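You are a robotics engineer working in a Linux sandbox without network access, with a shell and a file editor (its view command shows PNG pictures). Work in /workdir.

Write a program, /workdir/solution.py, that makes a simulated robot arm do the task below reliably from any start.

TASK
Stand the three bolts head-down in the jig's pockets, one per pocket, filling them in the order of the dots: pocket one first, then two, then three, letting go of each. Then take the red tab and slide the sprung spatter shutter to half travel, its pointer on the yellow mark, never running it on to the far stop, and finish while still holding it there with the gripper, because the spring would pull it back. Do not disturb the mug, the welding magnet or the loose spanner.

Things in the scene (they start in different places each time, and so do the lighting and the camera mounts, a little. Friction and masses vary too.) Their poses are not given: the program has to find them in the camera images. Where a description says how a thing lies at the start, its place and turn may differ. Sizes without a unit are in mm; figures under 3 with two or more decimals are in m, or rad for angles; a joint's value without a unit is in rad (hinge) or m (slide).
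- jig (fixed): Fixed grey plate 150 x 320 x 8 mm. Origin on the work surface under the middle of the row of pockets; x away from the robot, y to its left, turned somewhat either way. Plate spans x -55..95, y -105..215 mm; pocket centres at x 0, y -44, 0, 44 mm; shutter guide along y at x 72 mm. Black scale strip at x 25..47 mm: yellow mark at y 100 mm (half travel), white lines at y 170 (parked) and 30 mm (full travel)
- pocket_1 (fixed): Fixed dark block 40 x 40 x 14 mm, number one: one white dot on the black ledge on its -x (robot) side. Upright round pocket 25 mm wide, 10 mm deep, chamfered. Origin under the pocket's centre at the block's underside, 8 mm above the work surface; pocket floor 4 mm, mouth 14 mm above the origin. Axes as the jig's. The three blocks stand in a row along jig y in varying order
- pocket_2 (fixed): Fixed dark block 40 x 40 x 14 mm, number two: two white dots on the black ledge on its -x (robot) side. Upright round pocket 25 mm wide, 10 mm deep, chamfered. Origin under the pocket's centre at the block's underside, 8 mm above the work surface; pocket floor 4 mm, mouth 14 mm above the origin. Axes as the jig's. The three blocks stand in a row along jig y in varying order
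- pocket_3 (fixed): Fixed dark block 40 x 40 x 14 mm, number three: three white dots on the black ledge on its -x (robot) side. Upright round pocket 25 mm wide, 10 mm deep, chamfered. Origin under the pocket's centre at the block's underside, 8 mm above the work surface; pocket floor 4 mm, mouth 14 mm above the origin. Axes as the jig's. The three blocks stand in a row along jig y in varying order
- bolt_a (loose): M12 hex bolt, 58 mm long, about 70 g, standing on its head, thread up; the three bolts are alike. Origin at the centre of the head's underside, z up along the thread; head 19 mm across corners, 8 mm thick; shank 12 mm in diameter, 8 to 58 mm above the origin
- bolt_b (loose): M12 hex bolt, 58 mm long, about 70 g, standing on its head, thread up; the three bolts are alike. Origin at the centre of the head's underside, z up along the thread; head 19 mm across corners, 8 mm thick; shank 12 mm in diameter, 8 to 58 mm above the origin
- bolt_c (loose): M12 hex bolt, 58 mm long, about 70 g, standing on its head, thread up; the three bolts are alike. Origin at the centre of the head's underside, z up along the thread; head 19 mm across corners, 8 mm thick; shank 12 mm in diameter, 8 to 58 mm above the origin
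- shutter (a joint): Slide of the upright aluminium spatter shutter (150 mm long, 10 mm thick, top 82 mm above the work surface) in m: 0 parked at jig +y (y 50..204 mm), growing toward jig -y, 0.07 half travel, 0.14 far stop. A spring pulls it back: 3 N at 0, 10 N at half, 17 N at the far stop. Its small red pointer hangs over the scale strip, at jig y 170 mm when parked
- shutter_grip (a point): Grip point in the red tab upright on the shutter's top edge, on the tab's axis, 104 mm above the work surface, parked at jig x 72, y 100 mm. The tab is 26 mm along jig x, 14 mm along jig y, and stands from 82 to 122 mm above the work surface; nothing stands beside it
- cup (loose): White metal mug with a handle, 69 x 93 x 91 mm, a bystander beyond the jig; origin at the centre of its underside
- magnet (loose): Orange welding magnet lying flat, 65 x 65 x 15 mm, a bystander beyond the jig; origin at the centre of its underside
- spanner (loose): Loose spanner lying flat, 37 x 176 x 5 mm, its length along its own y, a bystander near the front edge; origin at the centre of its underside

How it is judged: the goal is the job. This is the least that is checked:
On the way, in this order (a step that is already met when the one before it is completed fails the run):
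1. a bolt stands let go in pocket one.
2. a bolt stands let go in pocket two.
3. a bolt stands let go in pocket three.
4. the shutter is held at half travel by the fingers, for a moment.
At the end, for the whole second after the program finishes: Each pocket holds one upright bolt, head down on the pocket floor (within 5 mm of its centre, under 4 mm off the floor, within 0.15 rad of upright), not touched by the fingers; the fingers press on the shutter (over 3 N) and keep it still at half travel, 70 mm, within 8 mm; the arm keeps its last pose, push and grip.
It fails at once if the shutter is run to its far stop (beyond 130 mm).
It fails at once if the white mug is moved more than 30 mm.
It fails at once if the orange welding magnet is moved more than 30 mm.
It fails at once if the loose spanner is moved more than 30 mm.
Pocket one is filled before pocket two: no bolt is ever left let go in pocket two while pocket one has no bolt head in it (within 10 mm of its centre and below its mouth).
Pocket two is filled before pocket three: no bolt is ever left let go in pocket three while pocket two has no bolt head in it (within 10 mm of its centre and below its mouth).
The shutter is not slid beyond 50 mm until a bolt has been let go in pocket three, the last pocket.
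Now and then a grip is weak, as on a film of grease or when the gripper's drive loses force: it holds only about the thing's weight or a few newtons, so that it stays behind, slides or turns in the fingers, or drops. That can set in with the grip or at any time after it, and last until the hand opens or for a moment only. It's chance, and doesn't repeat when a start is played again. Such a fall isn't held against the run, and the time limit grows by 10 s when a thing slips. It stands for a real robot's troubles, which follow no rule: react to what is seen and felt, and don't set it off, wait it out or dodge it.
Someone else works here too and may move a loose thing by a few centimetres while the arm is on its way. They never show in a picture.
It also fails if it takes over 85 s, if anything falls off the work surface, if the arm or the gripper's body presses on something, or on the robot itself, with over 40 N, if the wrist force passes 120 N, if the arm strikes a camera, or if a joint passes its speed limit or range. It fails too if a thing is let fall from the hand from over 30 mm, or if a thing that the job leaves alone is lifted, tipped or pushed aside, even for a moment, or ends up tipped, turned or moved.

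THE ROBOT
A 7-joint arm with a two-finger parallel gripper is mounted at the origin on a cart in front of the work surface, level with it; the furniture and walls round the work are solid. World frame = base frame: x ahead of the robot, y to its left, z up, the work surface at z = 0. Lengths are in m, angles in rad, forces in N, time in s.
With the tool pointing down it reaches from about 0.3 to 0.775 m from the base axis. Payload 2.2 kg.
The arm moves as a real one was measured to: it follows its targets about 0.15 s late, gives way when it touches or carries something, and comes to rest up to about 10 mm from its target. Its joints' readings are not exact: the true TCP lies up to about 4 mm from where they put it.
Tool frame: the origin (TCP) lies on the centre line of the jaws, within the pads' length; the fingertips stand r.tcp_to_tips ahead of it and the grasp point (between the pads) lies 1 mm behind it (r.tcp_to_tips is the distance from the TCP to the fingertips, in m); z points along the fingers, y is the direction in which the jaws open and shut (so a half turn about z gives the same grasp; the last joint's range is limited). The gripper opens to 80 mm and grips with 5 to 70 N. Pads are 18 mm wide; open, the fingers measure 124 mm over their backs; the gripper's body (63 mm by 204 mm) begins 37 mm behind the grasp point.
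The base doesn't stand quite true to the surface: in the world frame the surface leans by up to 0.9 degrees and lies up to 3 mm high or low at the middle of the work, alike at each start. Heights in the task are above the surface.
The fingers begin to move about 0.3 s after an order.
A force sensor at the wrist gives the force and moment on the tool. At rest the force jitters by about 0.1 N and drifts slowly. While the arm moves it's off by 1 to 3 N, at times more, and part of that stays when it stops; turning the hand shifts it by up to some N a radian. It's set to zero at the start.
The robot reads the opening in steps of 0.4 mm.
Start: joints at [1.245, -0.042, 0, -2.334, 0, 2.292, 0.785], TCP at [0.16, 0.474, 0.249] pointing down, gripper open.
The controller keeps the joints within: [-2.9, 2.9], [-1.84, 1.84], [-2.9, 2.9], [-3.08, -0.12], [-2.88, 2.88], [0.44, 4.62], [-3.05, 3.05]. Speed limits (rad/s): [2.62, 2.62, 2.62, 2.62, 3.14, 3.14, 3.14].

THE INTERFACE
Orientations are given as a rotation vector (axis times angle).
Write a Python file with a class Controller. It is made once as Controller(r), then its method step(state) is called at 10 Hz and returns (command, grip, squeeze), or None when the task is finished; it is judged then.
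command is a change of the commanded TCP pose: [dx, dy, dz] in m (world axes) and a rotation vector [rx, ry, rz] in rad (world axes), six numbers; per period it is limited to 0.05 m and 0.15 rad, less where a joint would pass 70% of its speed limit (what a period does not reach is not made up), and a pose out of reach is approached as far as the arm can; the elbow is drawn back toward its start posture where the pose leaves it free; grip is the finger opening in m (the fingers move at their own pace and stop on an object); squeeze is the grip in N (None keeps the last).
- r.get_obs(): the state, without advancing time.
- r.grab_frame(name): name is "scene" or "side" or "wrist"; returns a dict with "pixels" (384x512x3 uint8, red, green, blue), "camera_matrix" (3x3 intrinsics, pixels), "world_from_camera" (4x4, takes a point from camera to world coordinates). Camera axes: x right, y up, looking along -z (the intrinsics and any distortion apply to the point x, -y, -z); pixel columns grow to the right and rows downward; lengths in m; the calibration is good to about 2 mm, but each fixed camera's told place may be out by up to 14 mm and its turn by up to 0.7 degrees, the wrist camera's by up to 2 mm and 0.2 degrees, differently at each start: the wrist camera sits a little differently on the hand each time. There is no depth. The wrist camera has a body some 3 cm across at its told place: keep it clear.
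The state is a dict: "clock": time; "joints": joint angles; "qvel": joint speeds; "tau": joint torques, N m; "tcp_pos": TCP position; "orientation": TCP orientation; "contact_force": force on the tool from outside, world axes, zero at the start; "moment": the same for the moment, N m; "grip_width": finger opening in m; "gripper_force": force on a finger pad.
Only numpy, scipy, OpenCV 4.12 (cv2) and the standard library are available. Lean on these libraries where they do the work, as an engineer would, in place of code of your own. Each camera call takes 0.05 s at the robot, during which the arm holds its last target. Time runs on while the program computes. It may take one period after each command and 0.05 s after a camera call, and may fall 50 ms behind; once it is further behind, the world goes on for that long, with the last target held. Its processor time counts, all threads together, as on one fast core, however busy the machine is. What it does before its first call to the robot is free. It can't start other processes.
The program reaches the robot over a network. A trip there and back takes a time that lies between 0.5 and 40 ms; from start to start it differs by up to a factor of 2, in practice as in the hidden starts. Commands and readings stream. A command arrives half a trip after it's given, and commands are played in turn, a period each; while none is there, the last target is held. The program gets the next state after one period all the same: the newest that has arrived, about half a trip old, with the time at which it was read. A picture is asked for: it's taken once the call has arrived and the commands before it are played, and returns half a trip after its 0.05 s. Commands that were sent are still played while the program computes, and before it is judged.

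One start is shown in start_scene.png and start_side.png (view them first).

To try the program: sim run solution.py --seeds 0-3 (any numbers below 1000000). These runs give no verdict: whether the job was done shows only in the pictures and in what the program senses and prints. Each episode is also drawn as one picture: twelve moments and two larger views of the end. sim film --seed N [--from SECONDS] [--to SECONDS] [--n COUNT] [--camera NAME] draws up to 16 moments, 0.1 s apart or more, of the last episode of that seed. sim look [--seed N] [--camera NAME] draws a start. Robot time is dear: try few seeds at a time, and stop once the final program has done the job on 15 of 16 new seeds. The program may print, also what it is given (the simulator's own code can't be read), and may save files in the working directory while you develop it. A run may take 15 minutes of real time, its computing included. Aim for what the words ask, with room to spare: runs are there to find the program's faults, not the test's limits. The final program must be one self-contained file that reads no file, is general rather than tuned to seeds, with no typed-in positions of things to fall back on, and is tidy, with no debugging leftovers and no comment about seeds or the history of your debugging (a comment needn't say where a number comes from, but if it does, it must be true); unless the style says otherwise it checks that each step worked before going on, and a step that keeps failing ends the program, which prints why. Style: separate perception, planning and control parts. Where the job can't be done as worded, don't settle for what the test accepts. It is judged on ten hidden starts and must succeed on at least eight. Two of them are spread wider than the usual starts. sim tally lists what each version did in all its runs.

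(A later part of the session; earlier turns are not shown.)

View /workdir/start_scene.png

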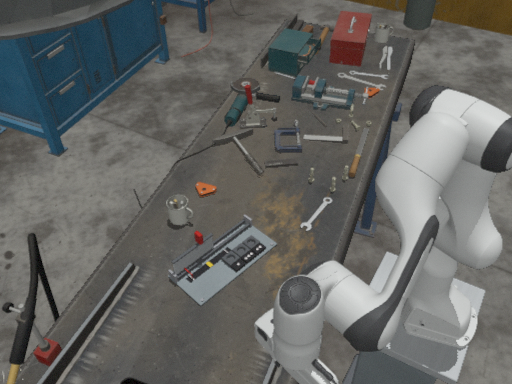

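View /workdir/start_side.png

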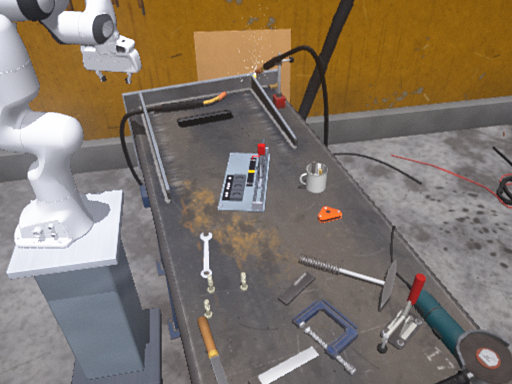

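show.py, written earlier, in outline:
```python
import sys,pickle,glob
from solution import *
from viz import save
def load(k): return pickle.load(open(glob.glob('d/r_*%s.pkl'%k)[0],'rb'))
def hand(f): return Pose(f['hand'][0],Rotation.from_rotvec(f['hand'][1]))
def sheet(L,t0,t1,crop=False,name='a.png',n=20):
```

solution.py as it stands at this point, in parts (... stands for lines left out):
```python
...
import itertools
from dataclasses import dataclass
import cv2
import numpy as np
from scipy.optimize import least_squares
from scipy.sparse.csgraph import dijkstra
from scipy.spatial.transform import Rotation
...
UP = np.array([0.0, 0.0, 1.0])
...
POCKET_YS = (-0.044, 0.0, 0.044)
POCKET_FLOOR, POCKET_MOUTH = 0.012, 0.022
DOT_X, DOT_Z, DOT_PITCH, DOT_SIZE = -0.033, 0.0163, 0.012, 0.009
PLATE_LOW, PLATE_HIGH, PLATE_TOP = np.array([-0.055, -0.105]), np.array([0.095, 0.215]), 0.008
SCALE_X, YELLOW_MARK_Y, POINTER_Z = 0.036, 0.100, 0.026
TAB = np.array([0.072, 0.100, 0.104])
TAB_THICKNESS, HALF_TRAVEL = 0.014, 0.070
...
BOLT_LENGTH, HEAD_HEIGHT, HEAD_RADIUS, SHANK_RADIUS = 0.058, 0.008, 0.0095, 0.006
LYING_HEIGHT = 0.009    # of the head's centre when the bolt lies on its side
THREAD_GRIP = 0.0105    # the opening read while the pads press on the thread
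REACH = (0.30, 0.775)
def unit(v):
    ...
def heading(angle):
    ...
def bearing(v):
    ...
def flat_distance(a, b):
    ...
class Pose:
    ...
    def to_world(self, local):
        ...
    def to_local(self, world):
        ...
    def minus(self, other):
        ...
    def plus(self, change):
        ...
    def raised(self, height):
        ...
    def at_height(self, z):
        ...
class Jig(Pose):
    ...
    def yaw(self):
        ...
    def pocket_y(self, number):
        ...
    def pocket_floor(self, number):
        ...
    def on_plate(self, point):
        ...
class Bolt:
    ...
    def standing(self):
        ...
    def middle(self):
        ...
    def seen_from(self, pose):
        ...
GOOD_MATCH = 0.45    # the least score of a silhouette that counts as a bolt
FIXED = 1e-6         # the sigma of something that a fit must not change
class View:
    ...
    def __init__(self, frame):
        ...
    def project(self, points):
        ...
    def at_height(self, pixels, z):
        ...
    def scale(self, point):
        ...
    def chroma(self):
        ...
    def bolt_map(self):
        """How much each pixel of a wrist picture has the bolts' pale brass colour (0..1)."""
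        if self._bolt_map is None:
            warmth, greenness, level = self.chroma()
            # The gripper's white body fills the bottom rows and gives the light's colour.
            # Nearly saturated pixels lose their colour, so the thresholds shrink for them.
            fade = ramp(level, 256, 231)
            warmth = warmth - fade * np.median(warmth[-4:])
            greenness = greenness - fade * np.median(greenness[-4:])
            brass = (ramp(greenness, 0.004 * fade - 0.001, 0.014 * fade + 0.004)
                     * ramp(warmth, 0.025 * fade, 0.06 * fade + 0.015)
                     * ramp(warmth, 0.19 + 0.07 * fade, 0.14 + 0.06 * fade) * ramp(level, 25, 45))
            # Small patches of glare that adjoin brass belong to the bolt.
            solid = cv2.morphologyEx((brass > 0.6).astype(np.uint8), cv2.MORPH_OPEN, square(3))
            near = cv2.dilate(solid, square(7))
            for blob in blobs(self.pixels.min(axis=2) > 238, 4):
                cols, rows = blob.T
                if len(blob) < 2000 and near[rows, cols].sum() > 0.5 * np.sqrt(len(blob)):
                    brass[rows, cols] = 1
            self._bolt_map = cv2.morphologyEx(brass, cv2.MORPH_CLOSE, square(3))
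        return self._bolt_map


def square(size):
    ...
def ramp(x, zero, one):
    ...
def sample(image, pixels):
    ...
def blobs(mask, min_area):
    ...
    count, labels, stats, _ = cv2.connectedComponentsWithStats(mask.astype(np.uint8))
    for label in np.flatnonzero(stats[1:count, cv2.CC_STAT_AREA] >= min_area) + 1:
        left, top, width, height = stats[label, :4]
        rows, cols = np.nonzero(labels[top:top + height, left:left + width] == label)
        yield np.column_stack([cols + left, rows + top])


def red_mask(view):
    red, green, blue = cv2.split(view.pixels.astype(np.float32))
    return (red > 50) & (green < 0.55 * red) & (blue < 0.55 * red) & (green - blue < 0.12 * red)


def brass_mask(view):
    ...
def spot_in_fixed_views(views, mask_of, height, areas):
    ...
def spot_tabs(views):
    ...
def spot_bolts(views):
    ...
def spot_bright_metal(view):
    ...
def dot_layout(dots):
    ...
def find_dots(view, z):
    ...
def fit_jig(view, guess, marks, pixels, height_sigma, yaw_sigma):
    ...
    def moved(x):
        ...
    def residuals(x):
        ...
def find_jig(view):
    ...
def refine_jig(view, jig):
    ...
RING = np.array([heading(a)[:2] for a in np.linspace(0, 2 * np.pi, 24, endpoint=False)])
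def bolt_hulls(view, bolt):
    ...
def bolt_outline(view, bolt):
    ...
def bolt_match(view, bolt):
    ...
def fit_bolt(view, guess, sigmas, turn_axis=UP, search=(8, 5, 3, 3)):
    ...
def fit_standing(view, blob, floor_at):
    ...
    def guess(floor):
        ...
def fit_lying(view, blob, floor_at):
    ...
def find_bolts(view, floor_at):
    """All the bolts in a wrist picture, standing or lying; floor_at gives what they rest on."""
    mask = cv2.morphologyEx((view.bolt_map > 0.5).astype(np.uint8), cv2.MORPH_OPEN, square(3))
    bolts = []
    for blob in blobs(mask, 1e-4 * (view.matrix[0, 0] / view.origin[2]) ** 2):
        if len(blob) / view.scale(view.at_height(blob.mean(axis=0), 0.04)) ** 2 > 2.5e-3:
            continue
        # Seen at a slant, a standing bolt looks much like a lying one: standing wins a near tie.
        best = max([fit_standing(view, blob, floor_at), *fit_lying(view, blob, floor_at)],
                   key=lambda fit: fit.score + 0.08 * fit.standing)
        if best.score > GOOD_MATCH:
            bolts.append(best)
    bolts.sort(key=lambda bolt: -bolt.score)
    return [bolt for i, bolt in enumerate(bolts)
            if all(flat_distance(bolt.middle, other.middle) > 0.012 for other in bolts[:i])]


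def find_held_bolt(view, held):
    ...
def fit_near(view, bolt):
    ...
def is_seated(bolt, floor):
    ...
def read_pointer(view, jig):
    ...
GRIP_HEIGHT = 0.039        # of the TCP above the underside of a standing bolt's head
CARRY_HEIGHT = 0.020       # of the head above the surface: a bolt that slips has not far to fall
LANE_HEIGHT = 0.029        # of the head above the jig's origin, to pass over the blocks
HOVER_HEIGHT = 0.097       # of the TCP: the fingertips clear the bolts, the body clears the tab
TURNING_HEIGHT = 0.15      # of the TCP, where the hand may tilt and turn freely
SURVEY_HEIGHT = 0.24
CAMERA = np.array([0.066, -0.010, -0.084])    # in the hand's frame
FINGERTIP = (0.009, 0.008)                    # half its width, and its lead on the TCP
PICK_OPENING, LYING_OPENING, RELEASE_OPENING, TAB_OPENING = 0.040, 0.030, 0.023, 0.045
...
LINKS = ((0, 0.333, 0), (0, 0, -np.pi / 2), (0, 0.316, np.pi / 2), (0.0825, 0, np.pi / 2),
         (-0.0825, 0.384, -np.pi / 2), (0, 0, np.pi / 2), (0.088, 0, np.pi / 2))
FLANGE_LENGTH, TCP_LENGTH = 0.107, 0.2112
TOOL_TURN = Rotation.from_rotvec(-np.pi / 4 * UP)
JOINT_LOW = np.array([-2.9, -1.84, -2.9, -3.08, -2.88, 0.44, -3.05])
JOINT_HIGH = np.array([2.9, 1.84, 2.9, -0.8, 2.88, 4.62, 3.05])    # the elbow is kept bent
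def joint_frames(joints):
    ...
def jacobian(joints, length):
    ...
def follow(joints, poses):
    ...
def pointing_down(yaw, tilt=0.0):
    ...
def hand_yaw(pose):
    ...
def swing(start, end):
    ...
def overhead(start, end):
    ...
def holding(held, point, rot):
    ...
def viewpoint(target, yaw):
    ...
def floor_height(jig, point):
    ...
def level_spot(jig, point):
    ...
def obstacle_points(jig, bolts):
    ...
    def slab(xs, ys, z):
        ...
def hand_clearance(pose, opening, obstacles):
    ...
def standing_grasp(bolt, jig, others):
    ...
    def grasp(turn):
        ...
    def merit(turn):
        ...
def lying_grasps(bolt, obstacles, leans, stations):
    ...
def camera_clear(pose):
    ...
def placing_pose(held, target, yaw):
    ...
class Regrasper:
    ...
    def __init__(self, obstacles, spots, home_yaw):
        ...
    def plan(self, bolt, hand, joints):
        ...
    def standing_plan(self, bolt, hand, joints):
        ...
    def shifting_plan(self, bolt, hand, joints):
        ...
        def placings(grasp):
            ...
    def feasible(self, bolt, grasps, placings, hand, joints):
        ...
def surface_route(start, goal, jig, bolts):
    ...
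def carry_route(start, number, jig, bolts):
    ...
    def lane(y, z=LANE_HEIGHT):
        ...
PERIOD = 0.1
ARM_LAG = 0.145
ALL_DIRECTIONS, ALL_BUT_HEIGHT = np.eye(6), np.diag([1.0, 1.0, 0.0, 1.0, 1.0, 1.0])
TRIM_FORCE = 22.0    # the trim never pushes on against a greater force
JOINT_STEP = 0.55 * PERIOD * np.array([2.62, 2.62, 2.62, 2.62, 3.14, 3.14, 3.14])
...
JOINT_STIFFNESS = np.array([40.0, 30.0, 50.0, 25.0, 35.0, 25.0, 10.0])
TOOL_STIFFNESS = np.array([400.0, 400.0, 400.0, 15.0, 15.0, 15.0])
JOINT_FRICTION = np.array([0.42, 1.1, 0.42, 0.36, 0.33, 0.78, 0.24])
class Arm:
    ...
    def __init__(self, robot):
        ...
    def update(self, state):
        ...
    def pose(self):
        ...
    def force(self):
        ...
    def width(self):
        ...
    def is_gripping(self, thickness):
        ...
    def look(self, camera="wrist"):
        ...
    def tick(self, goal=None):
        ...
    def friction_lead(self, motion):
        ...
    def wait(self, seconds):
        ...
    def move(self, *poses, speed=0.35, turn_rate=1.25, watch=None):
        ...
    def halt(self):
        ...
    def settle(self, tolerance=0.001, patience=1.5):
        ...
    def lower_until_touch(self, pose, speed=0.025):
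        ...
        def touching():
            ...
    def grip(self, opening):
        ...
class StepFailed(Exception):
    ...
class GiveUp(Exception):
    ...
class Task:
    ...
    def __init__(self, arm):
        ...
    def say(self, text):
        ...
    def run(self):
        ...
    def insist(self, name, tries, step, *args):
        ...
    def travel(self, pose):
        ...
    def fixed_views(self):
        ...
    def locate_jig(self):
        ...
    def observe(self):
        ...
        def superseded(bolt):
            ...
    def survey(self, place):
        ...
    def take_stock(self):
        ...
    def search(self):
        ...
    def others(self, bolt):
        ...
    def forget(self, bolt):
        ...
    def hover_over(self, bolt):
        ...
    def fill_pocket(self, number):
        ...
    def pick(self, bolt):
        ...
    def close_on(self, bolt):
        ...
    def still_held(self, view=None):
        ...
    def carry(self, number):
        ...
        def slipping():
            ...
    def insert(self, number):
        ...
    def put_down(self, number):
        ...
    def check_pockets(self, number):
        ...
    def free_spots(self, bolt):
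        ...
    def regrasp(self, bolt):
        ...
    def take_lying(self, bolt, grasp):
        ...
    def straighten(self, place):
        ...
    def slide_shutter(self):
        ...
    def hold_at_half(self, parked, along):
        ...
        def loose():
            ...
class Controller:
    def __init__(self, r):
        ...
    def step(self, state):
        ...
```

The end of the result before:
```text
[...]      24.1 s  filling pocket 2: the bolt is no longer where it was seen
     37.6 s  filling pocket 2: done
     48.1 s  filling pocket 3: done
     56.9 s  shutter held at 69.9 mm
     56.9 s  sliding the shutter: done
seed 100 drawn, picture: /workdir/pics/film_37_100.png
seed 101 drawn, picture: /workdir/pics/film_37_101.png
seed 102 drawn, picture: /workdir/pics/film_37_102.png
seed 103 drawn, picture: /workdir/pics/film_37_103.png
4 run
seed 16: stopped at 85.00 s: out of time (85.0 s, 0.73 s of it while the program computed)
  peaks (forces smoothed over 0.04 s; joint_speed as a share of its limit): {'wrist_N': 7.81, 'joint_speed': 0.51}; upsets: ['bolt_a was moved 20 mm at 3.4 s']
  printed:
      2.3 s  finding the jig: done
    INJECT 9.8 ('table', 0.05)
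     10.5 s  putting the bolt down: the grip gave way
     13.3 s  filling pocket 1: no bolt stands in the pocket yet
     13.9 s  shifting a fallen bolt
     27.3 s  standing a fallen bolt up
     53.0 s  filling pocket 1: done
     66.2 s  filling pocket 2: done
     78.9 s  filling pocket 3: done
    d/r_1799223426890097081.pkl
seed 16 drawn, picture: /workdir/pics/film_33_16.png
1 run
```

```bash
cd /workdir; sim film --seed 103 --from 21 --to 27 --n 12 --camera wrist; cat solution.py hook.txt > dev.py; sim run dev.py --seeds 103
```

```text
picture: /workdir/pics/part_1_103.png
seed 103: ran (52.37 s)
  peaks (forces smoothed over 0.04 s; joint_speed as a share of its limit): {'wrist_N': 11.3, 'joint_speed': 0.4}; upsets: ['bolt_a was moved 18 mm at 3.5 s']
  printed:
      2.5 s  finding the jig: done
     15.6 s  filling pocket 1: done
     18.4 s  filling pocket 2: the bolt is no longer where it was seen
     31.8 s  filling pocket 2: done
     42.3 s  filling pocket 3: done
     51.1 s  shutter held at 69.9 mm
     51.1 s  sliding the shutter: done
    d/r_1799223476290934465.pkl
seed 103 drawn, picture: /workdir/pics/film_38_103.png
1 run
```

```bash
cd /workdir; python3 - <<'E'
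from show import *
L=load('4465');j=find_jig(View(L['fr'][3]));print(j.pos*1000,j.yaw*57);T=[];M=[]
for f in L['fr'][4:]:
    if f['name']=='wrist' and f['hand'][0][2]>.085 and f['st']['clock']<24:
        v=View(f);print(round(f['st']['clock'],1),f['hand'][0]*1000,[(b.middle*1000,b.axis*100,round(b.score,2)) for b in find_bolts(v,lambda p:floor_height(j,p))])
        if f['st']['clock']>16: T.append(v.pixels);M.append(np.repeat((v.bolt_map*255).astype('u1')[...,None],3,2))
save('a.png',np.vstack([np.hstack(T[:4]),np.hstack(M[:4])]))
E
```

View /workdir/a.png

```text
[577.5  22.2   4. ] 12.356781073715005
4.3 [ 457.7 -242.2  240.8] [(array([ 472.2, -223.3,   33.1]), array([  0.,   0., 100.]), 0.95), (array([ 430.7, -226.5,   33. ]), array([  0.,   0., 100.]), 0.94), (array([ 508.7, -322.2,   32.8]), array([  0.,   0., 100.]), 0.92)]
5.4 [ 510.7 -323.6   94.2] [(array([ 509.6, -323.6,   31.9]), array([  0.,   0., 100.]), 0.94), (array([ 472.3, -224.8,   30.6]), array([  0.,   0., 100.]), 0.93), (array([ 430.4, -228.1,   30. ]), array([  0.,   0., 100.]), 0.77)]
15.6 [573.   65.1 104.7] [(array([568.5,  64.7,  43.3]), array([  0.,   0., 100.]), 0.94)]
17.3 [ 447.9 -227.3  242.3] [(array([ 430.7, -226.3,   33.2]), array([  0.,   0., 100.]), 0.95), (array([ 472.2, -223.4,   33. ]), array([  0.,   0., 100.]), 0.92)]
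18.4 [ 474.9 -223.8   95. ] []
19.4 [ 470.4 -220.2  252.3] [(array([ 430.7, -226.3,   32.9]), array([  0.,   0., 100.]), 0.94), (array([ 472.4, -223.1,   33. ]), array([  0.,   0., 100.]), 0.94)]
20.7 [ 474.1 -225.5  105.9] [(array([ 431.5, -226.7,   32.3]), array([  0.,   0., 100.]), 0.54)]
21.4 [ 428.7 -229.1  102.5] [(array([ 431. , -226.5,   31.8]), array([  0.,   0., 100.]), 0.9), (array([ 472.2, -223.5,   32.9]), array([  0.,   0., 100.]), 0.74)]
```

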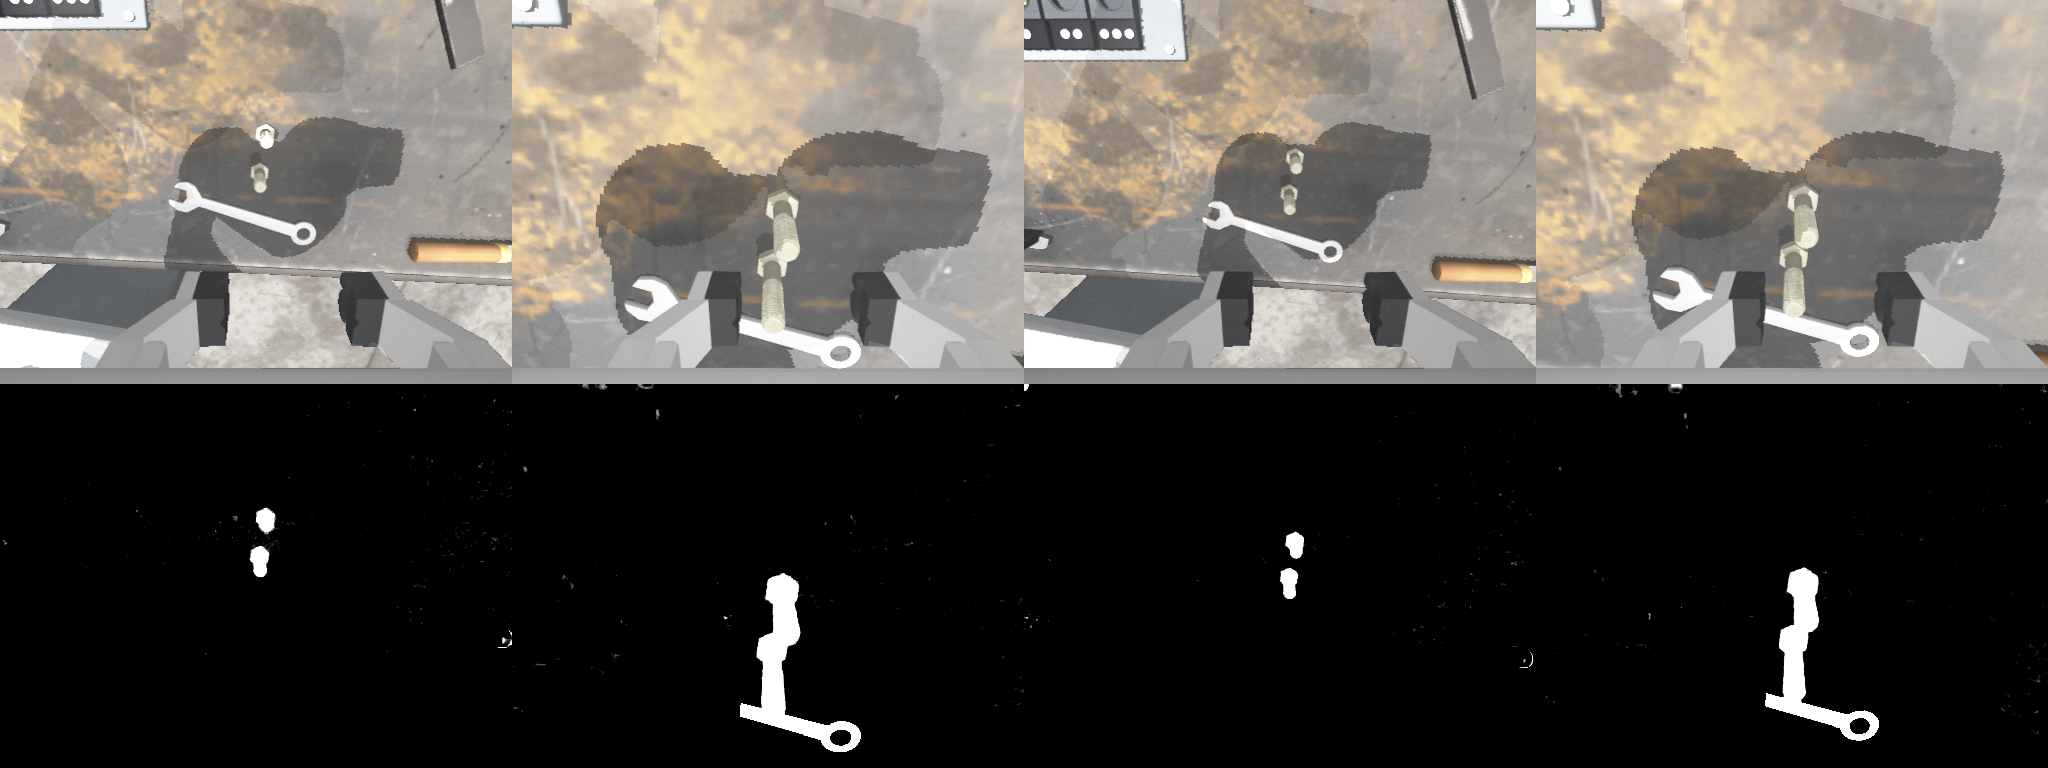

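```bash
cd /workdir; cp solution.py v2.py; python3 - <<'E'
s=open('solution.py').read()
def rep(a,b):
    global s
    assert s.count(a)==1,(s.count(a),a)
    s=s.replace(a,b)
def between(a,b,new):
    global s
    i=s.index(a); j=s.index(b,i) if b else len(s); s=s[:i]+new+s[j:]
rep("# Small patches of glare that adjoin brass belong to the bolt.","# Patches of glare that lie close against brass belong to the bolt.")
rep('''            near = cv2.dilate(solid, square(7))
''','''            distance = cv2.distanceTransform(1 - solid, cv2.DIST_L2, 3)
''')
rep("if len(blob) < 2000 and near[rows, cols].sum() > 0.5 * np.sqrt(len(blob)):","if distance[rows, cols].min() < 3 and distance[rows, cols].max() < 32:")
between("        if len(blob) / view.scale(view.at_height(blob.mean(axis=0), 0.04))","    bolts.sort",'''        area = len(blob) / view.scale(view.at_height(blob.mean(axis=0), 0.04)) ** 2
        if area > 4e-3:
            continue
        # Seen at a slant, a standing bolt looks much like a lying one: standing wins a near tie.
        fits = [max([fit_standing(view, blob, floor_at), *fit_lying(view, blob, floor_at)],
                    key=lambda fit: fit.score + 0.08 * fit.standing)]
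        for count in (2, 3):    # a large patch that fits badly may be bolts that overlap
            if area > count * 2.5e-4 and np.mean([fit.score for fit in fits]) < 0.7:
                parts = [fit_standing(view, part, floor_at) for part in split(blob, count)]
                fits = max(fits, parts, key=lambda group: np.mean([fit.score for fit in group]))
        bolts += [fit for fit in fits if fit.score > GOOD_MATCH]
''')
rep('''def red_mask''','''def split(blob, count):
    """Cut a patch across its length into parts of equal area."""
    length = np.linalg.eigh(np.cov(blob.T))[1][:, 1]
    return np.array_split(blob[np.argsort(blob @ length)], count)


def red_mask''')
open('solution.py','w').write(s)
E
python3 - <<'E'
from show import *
import v2
n=0
for fn in sorted(glob.glob('d/r_*'))[2:]:
    L=pickle.load(open(fn,'rb'));j=find_jig(View(L['fr'][3]))
    for f in L['fr'][4:]:
        if f['name']=='wrist' and f['hand'][0][2]>.085:
            A=find_bolts(View(f),lambda p:floor_height(j,p));B=v2.find_bolts(v2.View(f),lambda p:floor_height(j,p));n+=1
            if len(A)!=len(B) or any(min(np.linalg.norm(a.base-b.base) for b in B)>.002 for a in A) or (A and min(a.score for a in A)<min(b.score for b in B)-.1):
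                fm=lambda X:[((j.to_local(b.base)*1000).round().tolist(),int(b.standing),round(b.score,2)) for b in X]
                print(fn[-8:],round(f['st']['clock'],1),'\n   new',fm(A),'\n   old',fm(B))
print(n)
E
```

```text
8144.pkl 47.5 
   new [([5.0, 46.0, 12.0], 1, 0.93), ([5.0, -44.0, 12.0], 1, 0.75), ([5.0, 1.0, 11.0], 1, 0.74)] 
   old [([5.0, 46.0, 12.0], 1, 0.93), ([5.0, -17.0, 21.0], 1, 0.46)]
2187.pkl 58.4 
   new [([1.0, 44.0, 12.0], 1, 0.93), ([2.0, -46.0, 12.0], 1, 0.75), ([2.0, -1.0, 11.0], 1, 0.73)] 
   old [([1.0, 44.0, 12.0], 1, 0.93)]
0887.pkl 43.6 
   new [([-1.0, 44.0, 11.0], 1, 0.89), ([-2.0, -44.0, 12.0], 1, 0.75), ([-2.0, 0.0, 11.0], 1, 0.74)] 
   old [([-1.0, 44.0, 11.0], 1, 0.89)]
2330.pkl 43.5 
   new [([1.0, 43.0, 12.0], 1, 0.94), ([1.0, -45.0, 12.0], 1, 0.75), ([2.0, -1.0, 12.0], 1, 0.73)] 
   old [([1.0, 43.0, 12.0], 1, 0.94), ([2.0, -17.0, 21.0], 1, 0.46)]
5193.pkl 43.4 
   new [([3.0, 42.0, 12.0], 1, 0.93), ([2.0, -3.0, 11.0], 1, 0.72), ([3.0, -47.0, 12.0], 1, 0.69)] 
   old [([3.0, 42.0, 12.0], 1, 0.93)]
1713.pkl 61.3 
   new [([1.0, 44.0, 11.0], 1, 0.91), ([2.0, -45.0, 12.0], 1, 0.75), ([2.0, -1.0, 12.0], 1, 0.74)] 
   old [([1.0, 44.0, 11.0], 1, 0.91), ([3.0, -18.0, 21.0], 1, 0.46)]
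7194.pkl 57.4 
   new [([3.0, 42.0, 12.0], 1, 0.92), ([4.0, -2.0, 11.0], 1, 0.73), ([3.0, -46.0, 12.0], 1, 0.71)] 
   old [([3.0, 42.0, 12.0], 1, 0.92), ([3.0, -18.0, 21.0], 1, 0.49)]
7194.pkl 63.6 
   new [([3.0, 42.0, 11.0], 1, 0.92), ([4.0, -2.0, 12.0], 1, 0.76), ([3.0, -46.0, 11.0], 1, 0.73)] 
   old [([3.0, 42.0, 11.0], 1, 0.92), ([4.0, -20.0, 21.0], 1, 0.51)]
1569.pkl 58.5 
   new [([3.0, 44.0, 11.0], 1, 0.91), ([2.0, -44.0, 12.0], 1, 0.74), ([2.0, 0.0, 11.0], 1, 0.73)] 
   old [([3.0, 44.0, 11.0], 1, 0.91)]
1569.pkl 65.3 
   new [([3.0, 45.0, 11.0], 1, 0.91), ([2.0, -44.0, 11.0], 1, 0.75), ([2.0, 1.0, 11.0], 1, 0.74)] 
   old [([3.0, 45.0, 11.0], 1, 0.91), ([3.0, -17.0, 21.0], 1, 0.46)]
8133.pkl 57.2 
   new [([4.0, 41.0, 11.0], 1, 0.89), ([5.0, -47.0, 12.0], 1, 0.74), ([5.0, -3.0, 11.0], 1, 0.72)] 
   old [([4.0, 41.0, 11.0], 1, 0.89), ([5.0, -20.0, 21.0], 1, 0.48)]
1117.pkl 73.4 
   new [([1.0, 43.0, 12.0], 1, 0.91), ([1.0, -2.0, 11.0], 1, 0.73), ([1.0, -46.0, 10.0], 1, 0.72)] 
   old [([1.0, 43.0, 12.0], 1, 0.91)]
7841.pkl 87.7 
   new [([1.0, 46.0, 12.0], 1, 0.91), ([2.0, -43.0, 12.0], 1, 0.76), ([2.0, 1.0, 11.0], 1, 0.74)] 
   old [([1.0, 46.0, 12.0], 1, 0.91), ([3.0, -15.0, 22.0], 1, 0.47)]
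4259.pkl 67.7 
   new [([1.0, 45.0, 12.0], 1, 0.92), ([2.0, -43.0, 12.0], 1, 0.75), ([1.0, 2.0, 11.0], 1, 0.74)] 
   old [([1.0, 45.0, 12.0], 1, 0.92), ([2.0, -15.0, 21.0], 1, 0.46)]
1948.pkl 82.8 
   new [([1.0, 42.0, 12.0], 1, 0.93), ([1.0, -2.0, 11.0], 1, 0.73), ([1.0, -46.0, 12.0], 1, 0.73)] 
   old [([1.0, 42.0, 12.0], 1, 0.93)]
8277.pkl 76.9 
   new [([4.0, 45.0, 12.0], 1, 0.93), ([5.0, 1.0, 11.0], 1, 0.74), ([5.0, -42.0, 12.0], 1, 0.73)] 
   old [([4.0, 45.0, 12.0], 1, 0.93), ([5.0, -17.0, 21.0], 1, 0.46)]
8074.pkl 69.2 
   new [([3.0, 44.0, 12.0], 1, 0.93), ([4.0, -45.0, 12.0], 1, 0.76), ([4.0, -1.0, 11.0], 1, 0.73)] 
   old [([3.0, 44.0, 12.0], 1, 0.93)]
7081.pkl 81.9 
   new [([5.0, 43.0, 12.0], 1, 0.92), ([5.0, -1.0, 11.0], 1, 0.75), ([6.0, -46.0, 12.0], 1, 0.74)] 
   old [([5.0, 43.0, 12.0], 1, 0.92), ([5.0, -18.0, 21.0], 1, 0.49)]
4465.pkl 18.4 
   new [([-197.0, -212.0, -3.0], 1, 0.76), ([-155.0, -217.0, -1.0], 1, 0.74)] 
   old []
4465.pkl 20.7 
   new [([-196.0, -212.0, -2.0], 1, 0.78), ([-155.0, -217.0, -1.0], 1, 0.75)] 
   old [([-196.0, -212.0, -1.0], 1, 0.54)]
4465.pkl 45.4 
   new [([3.0, 45.0, 12.0], 1, 0.94), ([4.0, 0.0, 11.0], 1, 0.76), ([3.0, -44.0, 11.0], 1, 0.75)] 
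   old [([3.0, 45.0, 12.0], 1, 0.94), ([4.0, -17.0, 21.0], 1, 0.46)]
314
```

```bash
cd /workdir && sim run solution.py --seeds 104-107
```

```bash
cd /workdir && sed -n 1,480p solution.py
```

```text
seed 104: ran (51.63 s)
  peaks (forces smoothed over 0.04 s; joint_speed as a share of its limit): {'wrist_N': 11.07, 'joint_speed': 0.43}
  printed:
      2.4 s  finding the jig: done
     15.4 s  filling pocket 1: done
     28.7 s  filling pocket 2: done
     42.1 s  filling pocket 3: done
     50.3 s  shutter held at 71.5 mm
     50.3 s  sliding the shutter: done
seed 105: ran (55.49 s)
  peaks (forces smoothed over 0.04 s; joint_speed as a share of its limit): {'wrist_N': 10.34, 'joint_speed': 0.43}; upsets: ['bolt_a was moved 29 mm at 4.7 s']
  printed:
      2.1 s  finding the jig: done
      7.6 s  poor grip: 15 N at 11 mm
     17.9 s  filling pocket 1: done
     31.5 s  filling pocket 2: done
     45.4 s  filling pocket 3: done
     54.2 s  shutter held at 69.4 mm
     54.2 s  sliding the shutter: done
seed 106: ran (52.97 s)
  peaks (forces smoothed over 0.04 s; joint_speed as a share of its limit): {'wrist_N': 10.92, 'joint_speed': 0.43}
  printed:
      2.6 s  finding the jig: done
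     15.8 s  filling pocket 1: done
     20.7 s  poor grip: 22 N at 11 mm
     22.5 s  poor grip: 13 N at 11 mm
     31.6 s  filling pocket 2: done
     43.5 s  filling pocket 3: done
     51.7 s  shutter held at 71.4 mm
     51.7 s  sliding the shutter: done
seed 107: ran (56.53 s, 0.1 s of it while the program computed)
  peaks (forces smoothed over 0.04 s; joint_speed as a share of its limit): {'wrist_N': 17.25, 'joint_speed': 0.4}
  printed:
      2.7 s  finding the jig: done
      8.1 s  putting the bolt down: it did not come up with the hand
     10.7 s  filling pocket 1: no bolt stands in the pocket yet
     15.3 s  poor grip: 14 N at 11 mm
     25.1 s  filling pocket 1: done
     36.7 s  filling pocket 2: done
     47.1 s  filling pocket 3: done
     55.2 s  shutter held at 71.8 mm
     55.2 s  sliding the shutter: done
seed 104 drawn, picture: /workdir/pics/film_42_104.png
seed 105 drawn, picture: /workdir/pics/film_42_105.png
seed 106 drawn, picture: /workdir/pics/film_42_106.png
seed 107 drawn, picture: /workdir/pics/film_42_107.png
4 run
```

```text
"""Stand three bolts in the jig's numbered pockets, then hold the shutter at half travel.

Parts: perception (pictures to poses), planning (poses to waypoints), control (waypoints
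to commands) and the task, which strings them together and checks each step.
Units are m, rad, N and s.
"""
import itertools
from dataclasses import dataclass

import cv2
import numpy as np
from scipy.optimize import least_squares
from scipy.sparse.csgraph import dijkstra
from scipy.spatial.transform import Rotation

cv2.setNumThreads(1)

UP = np.array([0.0, 0.0, 1.0])

# The jig, in its own frame.
POCKET_YS = (-0.044, 0.0, 0.044)
POCKET_FLOOR, POCKET_MOUTH = 0.012, 0.022
DOT_X, DOT_Z, DOT_PITCH, DOT_SIZE = -0.033, 0.0163, 0.012, 0.009
PLATE_LOW, PLATE_HIGH, PLATE_TOP = np.array([-0.055, -0.105]), np.array([0.095, 0.215]), 0.008
SCALE_X, YELLOW_MARK_Y, POINTER_Z = 0.036, 0.100, 0.026
TAB = np.array([0.072, 0.100, 0.104])
TAB_THICKNESS, HALF_TRAVEL = 0.014, 0.070

# The bolt. The hexagonal head is modelled as a disc of its mean radius.
BOLT_LENGTH, HEAD_HEIGHT, HEAD_RADIUS, SHANK_RADIUS = 0.058, 0.008, 0.0095, 0.006
LYING_HEIGHT = 0.009    # of the head's centre when the bolt lies on its side
THREAD_GRIP = 0.0105    # the opening read while the pads press on the thread

REACH = (0.30, 0.775)


def unit(v):
    return v / np.linalg.norm(v)


def heading(angle):
    return np.array([np.cos(angle), np.sin(angle), 0.0])


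def bearing(v):
    return np.arctan2(v[1], v[0])


def flat_distance(a, b):
    return np.linalg.norm((a - b)[..., :2], axis=-1)


@dataclass(eq=False)
class Pose:
    pos: np.ndarray
    rot: Rotation

    def to_world(self, local):
        return self.pos + self.rot.apply(local)

    def to_local(self, world):
        return self.rot.apply(world - self.pos, inverse=True)

    def minus(self, other):
        """The shift and the rotation vector that lead from the other pose to this one."""
        return np.r_[self.pos - other.pos, (self.rot * other.rot.inv()).as_rotvec()]

    def plus(self, change):
        return Pose(self.pos + change[:3], Rotation.from_rotvec(change[3:]) * self.rot)

    def raised(self, height):
        return Pose(self.pos + height * UP, self.rot)

    def at_height(self, z):
        return self.raised(z - self.pos[2])


@dataclass(eq=False)
class Jig(Pose):
    """The jig's pose and the number of dots on each block, in the order of POCKET_YS."""
    dots: tuple

    @property
    def yaw(self):
        return bearing(self.rot.apply([1.0, 0.0, 0.0]))

    def pocket_y(self, number):
        return POCKET_YS[self.dots.index(number)]

    def pocket_floor(self, number):
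        return self.to_world([0.0, self.pocket_y(number), POCKET_FLOOR])

    def on_plate(self, point):
        xy = self.to_local(point)[:2]
        return bool(np.all(xy > PLATE_LOW) and np.all(xy < PLATE_HIGH))


@dataclass(eq=False)
class Bolt:
    """The centre of the head's underside, the direction of the thread, and the match (0..1)."""
    base: np.ndarray
    axis: np.ndarray
    score: float = 0.0

    @property
    def standing(self):
        return self.axis[2] > 0.9

    @property
    def middle(self):
        return self.base + self.axis * BOLT_LENGTH / 2

    def seen_from(self, pose):
        return Bolt(pose.to_local(self.base), pose.rot.apply(self.axis, inverse=True), self.score)


# ======================================================================================
# Perception
# ======================================================================================

GOOD_MATCH = 0.45    # the least score of a silhouette that counts as a bolt
FIXED = 1e-6         # the sigma of something that a fit must not change


class View:
    """A picture with its camera model."""

    def __init__(self, frame):
        self.pixels = frame["pixels"]
        self.matrix = frame["camera_matrix"]
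        self.origin = frame["world_from_camera"][:3, 3]
        self.axes = frame["world_from_camera"][:3, :3] * [1, -1, -1]
        self.hand = None    # for a wrist picture, the hand's pose when it was taken
        self._bolt_map = None

    def project(self, points):
        uvw = (points - self.origin) @ self.axes @ self.matrix.T
        return uvw[..., :2] / uvw[..., 2:]

    def at_height(self, pixels, z):
        """The points at world height z that show at the given pixels."""
        pixels = np.asarray(pixels, float)
        uvw = np.concatenate([pixels, np.ones_like(pixels[..., :1])], axis=-1)
        rays = uvw @ np.linalg.inv(self.matrix).T @ self.axes.T
        return self.origin + rays * (z - self.origin[2]) / rays[..., 2:]

    def scale(self, point):
        """Pixels per metre at a point."""
        return self.matrix[0, 0] / ((point - self.origin) @ self.axes[:, 2])

    def chroma(self):
        """Warmth (red over blue) and greenness, both blind to shadows."""
        smooth = cv2.GaussianBlur(self.pixels.astype(np.float32), (0, 0), 0.7)
        red, green, blue = cv2.split(cv2.log(smooth + 3))
        return red - blue, green - 0.62 * red - 0.38 * blue, smooth[..., 1]

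    @property
    def bolt_map(self):
        """How much each pixel of a wrist picture has the bolts' pale brass colour (0..1)."""
        if self._bolt_map is None:
            warmth, greenness, level = self.chroma()
            # The gripper's white body fills the bottom rows and gives the light's colour.
            # Nearly saturated pixels lose their colour, so the thresholds shrink for them.
            fade = ramp(level, 256, 231)
            warmth = warmth - fade * np.median(warmth[-4:])
            greenness = greenness - fade * np.median(greenness[-4:])
            brass = (ramp(greenness, 0.004 * fade - 0.001, 0.014 * fade + 0.004)
                     * ramp(warmth, 0.025 * fade, 0.06 * fade + 0.015)
                     * ramp(warmth, 0.19 + 0.07 * fade, 0.14 + 0.06 * fade) * ramp(level, 25, 45))
            # Patches of glare that lie close against brass belong to the bolt.
            solid = cv2.morphologyEx((brass > 0.6).astype(np.uint8), cv2.MORPH_OPEN, square(3))
            distance = cv2.distanceTransform(1 - solid, cv2.DIST_L2, 3)
            for blob in blobs(self.pixels.min(axis=2) > 238, 4):
                cols, rows = blob.T
                if distance[rows, cols].min() < 3 and distance[rows, cols].max() < 32:
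                    brass[rows, cols] = 1
            self._bolt_map = cv2.morphologyEx(brass, cv2.MORPH_CLOSE, square(3))
        return self._bolt_map


def square(size):
    return np.ones((size, size), np.uint8)


def ramp(x, zero, one):
    return np.clip((x - zero) / (one - zero), 0, 1).astype(np.float32)


def sample(image, pixels):
    pixels = pixels.astype(np.float32)
    return cv2.remap(image, pixels[..., 0], pixels[..., 1], cv2.INTER_LINEAR)


def blobs(mask, min_area):
    """The pixel coordinates of each connected patch of a mask."""
    count, labels, stats, _ = cv2.connectedComponentsWithStats(mask.astype(np.uint8))
    for label in np.flatnonzero(stats[1:count, cv2.CC_STAT_AREA] >= min_area) + 1:
        left, top, width, height = stats[label, :4]
        rows, cols = np.nonzero(labels[top:top + height, left:left + width] == label)
        yield np.column_stack([cols + left, rows + top])


def split(blob, count):
    """Cut a patch across its length into parts of equal area."""
    length = np.linalg.eigh(np.cov(blob.T))[1][:, 1]
    return np.array_split(blob[np.argsort(blob @ length)], count)


def red_mask(view):
    red, green, blue = cv2.split(view.pixels.astype(np.float32))
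    return (red > 50) & (green < 0.55 * red) & (blue < 0.55 * red) & (green - blue < 0.12 * red)


def brass_mask(view):
    """Bolt-coloured pixels of a fixed camera, against the colour of the surface round them."""
    warmth, greenness, level = view.chroma()
    rows, cols = level.shape
    middle = np.s_[rows // 3:2 * rows // 3:2, cols // 3:2 * cols // 3:2]
    warmth, greenness = warmth - np.median(warmth[middle]), greenness - np.median(greenness[middle])
    return (greenness > 0.02) & (warmth > -0.01) & (warmth < 0.2) & (level > 60)


def spot_in_fixed_views(views, mask_of, height, areas):
    """Rough places of things of one colour and size; those both cameras agree on come first."""
    seen = []
    for view in views:
        points = []
        for blob in blobs(mask_of(view), 5):
            point = view.at_height(blob.mean(axis=0), height)
            in_reach = point[0] > 0.2 and REACH[0] - 0.05 < np.hypot(*point[:2]) < REACH[1] + 0.05
            if in_reach and areas[0] < len(blob) / view.scale(point) ** 2 < areas[1]:
                points.append(point)
        seen.append(points)
    pairs = sorted(itertools.product(*seen), key=lambda pair: flat_distance(*pair))
    agreed = [(a + b) / 2 for a, b in pairs if flat_distance(a, b) < 0.05]
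    places = []
    for point in agreed + seen[1] + seen[0]:
        if all(flat_distance(point, other) > 0.035 for other in places):
            places.append(point)
    return places


def spot_tabs(views):
    return spot_in_fixed_views(views, red_mask, TAB[2], (2e-4, 2.5e-3))


def spot_bolts(views):
    return spot_in_fixed_views(views, brass_mask, BOLT_LENGTH / 2, (1.2e-4, 1.8e-3))


def spot_bright_metal(view):
    """Points on the surface that a fixed camera shows as bright, such as the spanner."""
    level = view.pixels.min(axis=2)
    patches = [blob[::3] for blob in blobs(level > 1.8 * np.median(level), 80)]
    return view.at_height(np.vstack([np.empty((0, 2)), *patches]), 0.0)


def dot_layout(dots):
    return np.array([[DOT_X, y + (i - (count - 1) / 2) * DOT_PITCH, DOT_Z]
                     for y, count in zip(POCKET_YS, dots) for i in range(count)])


def find_dots(view, z):
    """The centres, in pixels, of round white spots of the dots' size on a dark ground."""
    size = DOT_SIZE * view.matrix[0, 0] / (view.origin[2] - z)
    level = cv2.log(view.pixels.min(axis=2).astype(np.float32) + 10)
    contrast = cv2.morphologyEx(level, cv2.MORPH_TOPHAT, square(int(1.5 * size) | 1))
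    centres = []
    for threshold in (0.95, 1.3, 0.6):    # shadows and glare move the level at which a dot stands alone
        for blob in blobs(contrast > threshold, 0.25 * size ** 2):
            spread = np.linalg.eigvalsh(np.cov(view.at_height(blob, z)[:, :2].T))
            short, long = 4 * np.sqrt(np.abs(spread))
            centre = blob.mean(axis=0)
            if (0.8 * DOT_SIZE < short and long < min(1.3 * DOT_SIZE, 1.25 * short)
                    and all(np.linalg.norm(centre - other) > size / 2 for other in centres)):
                centres.append(centre)
    return np.array(centres).reshape(-1, 2)


def fit_jig(view, guess, marks, pixels, height_sigma, yaw_sigma):
    """The jig pose that projects its marks on to their pixels; the sigmas hold it to the guess."""
    def moved(x):
        return Jig(guess.pos + x[:3], Rotation.from_rotvec(x[3] * UP) * guess.rot, guess.dots)

    def residuals(x):
        misses = view.project(moved(x).to_world(marks)) - pixels
        return np.r_[misses.ravel(), 0.4 * x[2] / height_sigma, 0.4 * x[3] / yaw_sigma]

    fit = least_squares(residuals, np.zeros(4), method="lm")
    return moved(fit.x) if np.abs(fit.fun[:-2]).max() < 2.0 else None


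def find_jig(view):
    """Read the jig's pose and the order of its blocks from all six dots."""
    pixels = find_dots(view, DOT_Z)
    points = view.at_height(pixels, DOT_Z)
    for first, last in itertools.permutations(points, 2):
        if last[1] < first[1] or not 0.09 < flat_distance(first, last) < 0.116:
            continue
        rot = Rotation.from_rotvec((bearing(last - first) - np.pi / 2) * UP)
        for dots in itertools.permutations((1, 2, 3)):
            marks = dot_layout(dots)
            jig = Jig((first + last) / 2 - rot.apply((marks[0] + marks[-1]) / 2), rot, dots)
            misses = flat_distance(jig.to_world(marks)[:, None], points)
            if misses.min(axis=1).max() < 0.004:
                return fit_jig(view, jig, marks, pixels[misses.argmin(axis=1)], 0.01, 0.1)
    return None


def refine_jig(view, jig):
    """Correct the jig's pose from the dots in a close picture, if enough of them show."""
    marks = dot_layout(jig.dots)
    expected = jig.to_world(marks)
    pixels = find_dots(view, expected[:, 2].mean())
    if len(pixels) < 3:
        return jig
    misses = flat_distance(expected[:, None], view.at_height(pixels, expected[:, 2].mean()))
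    matched = misses.min(axis=1) < 0.0058
    if matched.sum() < 3:
        return jig
    pixels = pixels[misses.argmin(axis=1)[matched]]
    return fit_jig(view, jig, marks[matched], pixels, 0.001, 0.003) or jig


RING = np.array([heading(a)[:2] for a in np.linspace(0, 2 * np.pi, 24, endpoint=False)])


def bolt_hulls(view, bolt):
    """The outlines of the head and the shank: for each, its corners in space and in pixels."""
    across = unit(np.cross(bolt.axis, [0.6, 0.5, 0.62]))
    ring = RING @ np.array([across, np.cross(bolt.axis, across)])
    for radius, ends in ((HEAD_RADIUS, (0.0, HEAD_HEIGHT)),
                         (SHANK_RADIUS, (HEAD_HEIGHT, BOLT_LENGTH - 0.0005))):
        points = np.vstack([bolt.base + end * bolt.axis + radius * ring for end in ends])
        pixels = view.project(points).astype(np.float32)
        corners = cv2.convexHull(pixels, returnPoints=False)[:, 0]
        yield points[corners], pixels[corners]


def bolt_outline(view, bolt):
    """Points in space on the bolt's silhouette, with the outward normals in the picture."""
    hulls = list(bolt_hulls(view, bolt))
    points, normals = [], []
    for (corners, pixels), (_, other) in zip(hulls, hulls[::-1]):
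        sides = np.roll(pixels, -1, axis=0) - pixels
        lengths = np.linalg.norm(sides, axis=1)
        ends = np.cumsum(lengths)
        along = np.linspace(0, ends[-1], 40, endpoint=False)
        side = np.searchsorted(ends, along, side="right")
        share = (1 - (ends[side] - along) / lengths[side])[:, None]
        spots = corners[side] * (1 - share) + np.roll(corners, -1, axis=0)[side] * share
        free = [cv2.pointPolygonTest(other, tuple(p), True) < -0.5 for p in view.project(spots)]
        points.append(spots[free])
        normals.append((sides[side][:, ::-1] * [1, -1] / lengths[side, None])[free])
    return np.vstack(points), np.vstack(normals)


def bolt_match(view, bolt):
    """The share of the silhouette that has the bolt's colour, less that of a band round it."""
    hulls = [pixels for _, pixels in bolt_hulls(view, bolt)]
    corners = np.vstack(hulls)
    low = np.maximum(corners.min(axis=0) - 6, 0).astype(int)
    high = np.maximum(corners.max(axis=0) + 7, 0).astype(int)
    patch = view.bolt_map[low[1]:high[1], low[0]:high[0]]
    if min(patch.shape) < 14:
        return 0.0
    inside = np.zeros(patch.shape, np.uint8)
    for pixels in hulls:
        cv2.fillConvexPoly(inside, np.round((pixels - low) * 16).astype(np.int32), 1, shift=4)
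    band = cv2.dilate(inside, square(11)) > cv2.dilate(inside, square(3))
    if not inside.any() or not band.any():
        return 0.0
    return float(patch[inside > 0].mean() - 1.5 * patch[band].mean())


def fit_bolt(view, guess, sigmas, turn_axis=UP, search=(8, 5, 3, 3)):
    """Fit the bolt's silhouette to the edges of the bolt-coloured patch.

    The bolt may shift along x, y and z and turn about turn_axis; sigmas says by about how
    much. search is how far, in pixels, the edges are sought in each round.
    """
    x = np.zeros(5)    # shift, turn, and the pixels by which blur swells the patch
    prior = np.diag(1 / np.r_[sigmas, 0.5] ** 2)
    bolt = guess
    for reach in search:
        points, normals = bolt_outline(view, bolt)
        pixels = view.project(points)
        steps = np.arange(-reach - 2, reach + 2.1, 0.5)
        profiles = sample(view.bolt_map, pixels[:, None] + steps[:, None] * normals[:, None])
        drops = cv2.blur(profiles[:, :-4] - profiles[:, 4:], (3, 1))
        offsets = steps[2:-2]
        best = (drops * (1 - 0.4 * (offsets / (reach + 1)) ** 2)).argmax(axis=1)
        peak = np.clip(drops, 0, None) ** 2 * (np.abs(offsets - offsets[best, None]) <= 1.5)
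        misses = peak @ offsets / (peak.sum(axis=1) + 1e-9) - x[4]
        weights = (ramp(drops.max(axis=1), 0.2, 0.6) * np.all(pixels > 2, axis=1)
                   * np.all(pixels < np.array(view.bolt_map.shape[::-1]) - 3, axis=1))
        motions = [*np.eye(3), np.cross(turn_axis, points - bolt.base)]
        slopes = [((view.project(points + 1e-5 * motion) - pixels) * normals).sum(axis=1) / 1e-5
                  for motion in motions]
        jacobian = np.column_stack(slopes + [np.ones(len(points))])
        step = np.zeros(5)
        for tolerance in (reach, reach / 2, 1.2):
            trust = weights / (1 + ((misses - jacobian @ step) / tolerance) ** 2) / 2
            step = np.linalg.solve(jacobian.T * trust @ jacobian + prior,
                                   jacobian.T * trust @ misses - prior @ x)
        x += step
        bolt = Bolt(guess.base + x[:3], Rotation.from_rotvec(x[3] * turn_axis).apply(guess.axis))
    bolt.score = bolt_match(view, bolt)
    return bolt


def fit_standing(view, blob, floor_at):
    """The standing bolt that fits a patch best. Its height is that of what it turns out to be on."""
    def guess(floor):
        return Bolt(view.at_height(blob.mean(axis=0), floor + 0.028) - 0.028 * UP, UP)

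    sigmas = [0.02, 0.02, 0.002, FIXED]
    floor = floor_at(guess(0.012).base)
    bolt = fit_bolt(view, guess(floor), sigmas)
    if abs(floor_at(bolt.base) - floor) > 0.002:
        return max(bolt, fit_bolt(view, guess(floor_at(bolt.base)), sigmas), key=lambda b: b.score)
    return bolt


def fit_lying(view, blob, floor_at):
    """For a long patch, the lying bolts that fit it with the head at either end."""
    points = view.at_height(blob, floor_at(view.at_height(blob.mean(axis=0), 0.012)) + 0.007)
    spread, directions = np.linalg.eigh(np.cov(points[:, :2].T))
    for sign in (1, -1) if spread[1] > 0.012 ** 2 else ():
        along = np.r_[sign * directions[:, 1], 0.0]
        base = points.mean(axis=0) - 0.026 * along
        height = floor_at(base + 0.004 * along) + LYING_HEIGHT
        slope = max((floor_at(base + s * along) + SHANK_RADIUS - height) / s
                    for s in (0.03, 0.042, 0.056))
        axis = unit(along + slope * UP)
        base = view.at_height(blob.mean(axis=0), height + 0.026 * axis[2]) - 0.026 * axis
        yield fit_bolt(view, Bolt(base, axis), [0.02, 0.02, 0.002, 0.3])


def find_bolts(view, floor_at):
    """All the bolts in a wrist picture, standing or lying; floor_at gives what they rest on."""
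    mask = cv2.morphologyEx((view.bolt_map > 0.5).astype(np.uint8), cv2.MORPH_OPEN, square(3))
    bolts = []
    for blob in blobs(mask, 1e-4 * (view.matrix[0, 0] / view.origin[2]) ** 2):
        area = len(blob) / view.scale(view.at_height(blob.mean(axis=0), 0.04)) ** 2
        if area > 4e-3:
            continue
        # Seen at a slant, a standing bolt looks much like a lying one: standing wins a near tie.
        fits = [max([fit_standing(view, blob, floor_at), *fit_lying(view, blob, floor_at)],
                    key=lambda fit: fit.score + 0.08 * fit.standing)]
        for count in (2, 3):    # a large patch that fits badly may be bolts that overlap
            if area > count * 2.5e-4 and np.mean([fit.score for fit in fits]) < 0.7:
                parts = [fit_standing(view, part, floor_at) for part in split(blob, count)]
                fits = max(fits, parts, key=lambda group: np.mean([fit.score for fit in group]))
        bolts += [fit for fit in fits if fit.score > GOOD_MATCH]
    bolts.sort(key=lambda bolt: -bolt.score)
    return [bolt for i, bolt in enumerate(bolts)
            if all(flat_distance(bolt.middle, other.middle) > 0.012 for other in bolts[:i])]


def find_held_bolt(view, held):
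    """Where the bolt now sits in the hand; held is where it sat before, in the hand's frame."""
    hand = view.hand
    guess = Bolt(hand.to_world(held.base), hand.rot.apply(held.axis))
    bolt = fit_bolt(view, guess, [0.003, 0.003, 0.003, 0.02], hand.rot.apply([0.0, 1.0, 0.0]))
    return bolt.seen_from(hand)


def fit_near(view, bolt):
    """Refit an upright bolt that is within a few millimetres of where it is expected."""
    return fit_bolt(view, bolt, [0.003, 0.003, 0.003, FIXED])


def is_seated(bolt, floor):
    return (bolt.standing and bolt.score > GOOD_MATCH
            and flat_distance(bolt.base, floor) < 0.005 and bolt.base[2] < floor[2] + 0.004)


def read_pointer(view, jig):
    """The shutter's travel, from where its red pointer hangs over the scale; None if unseen."""
```

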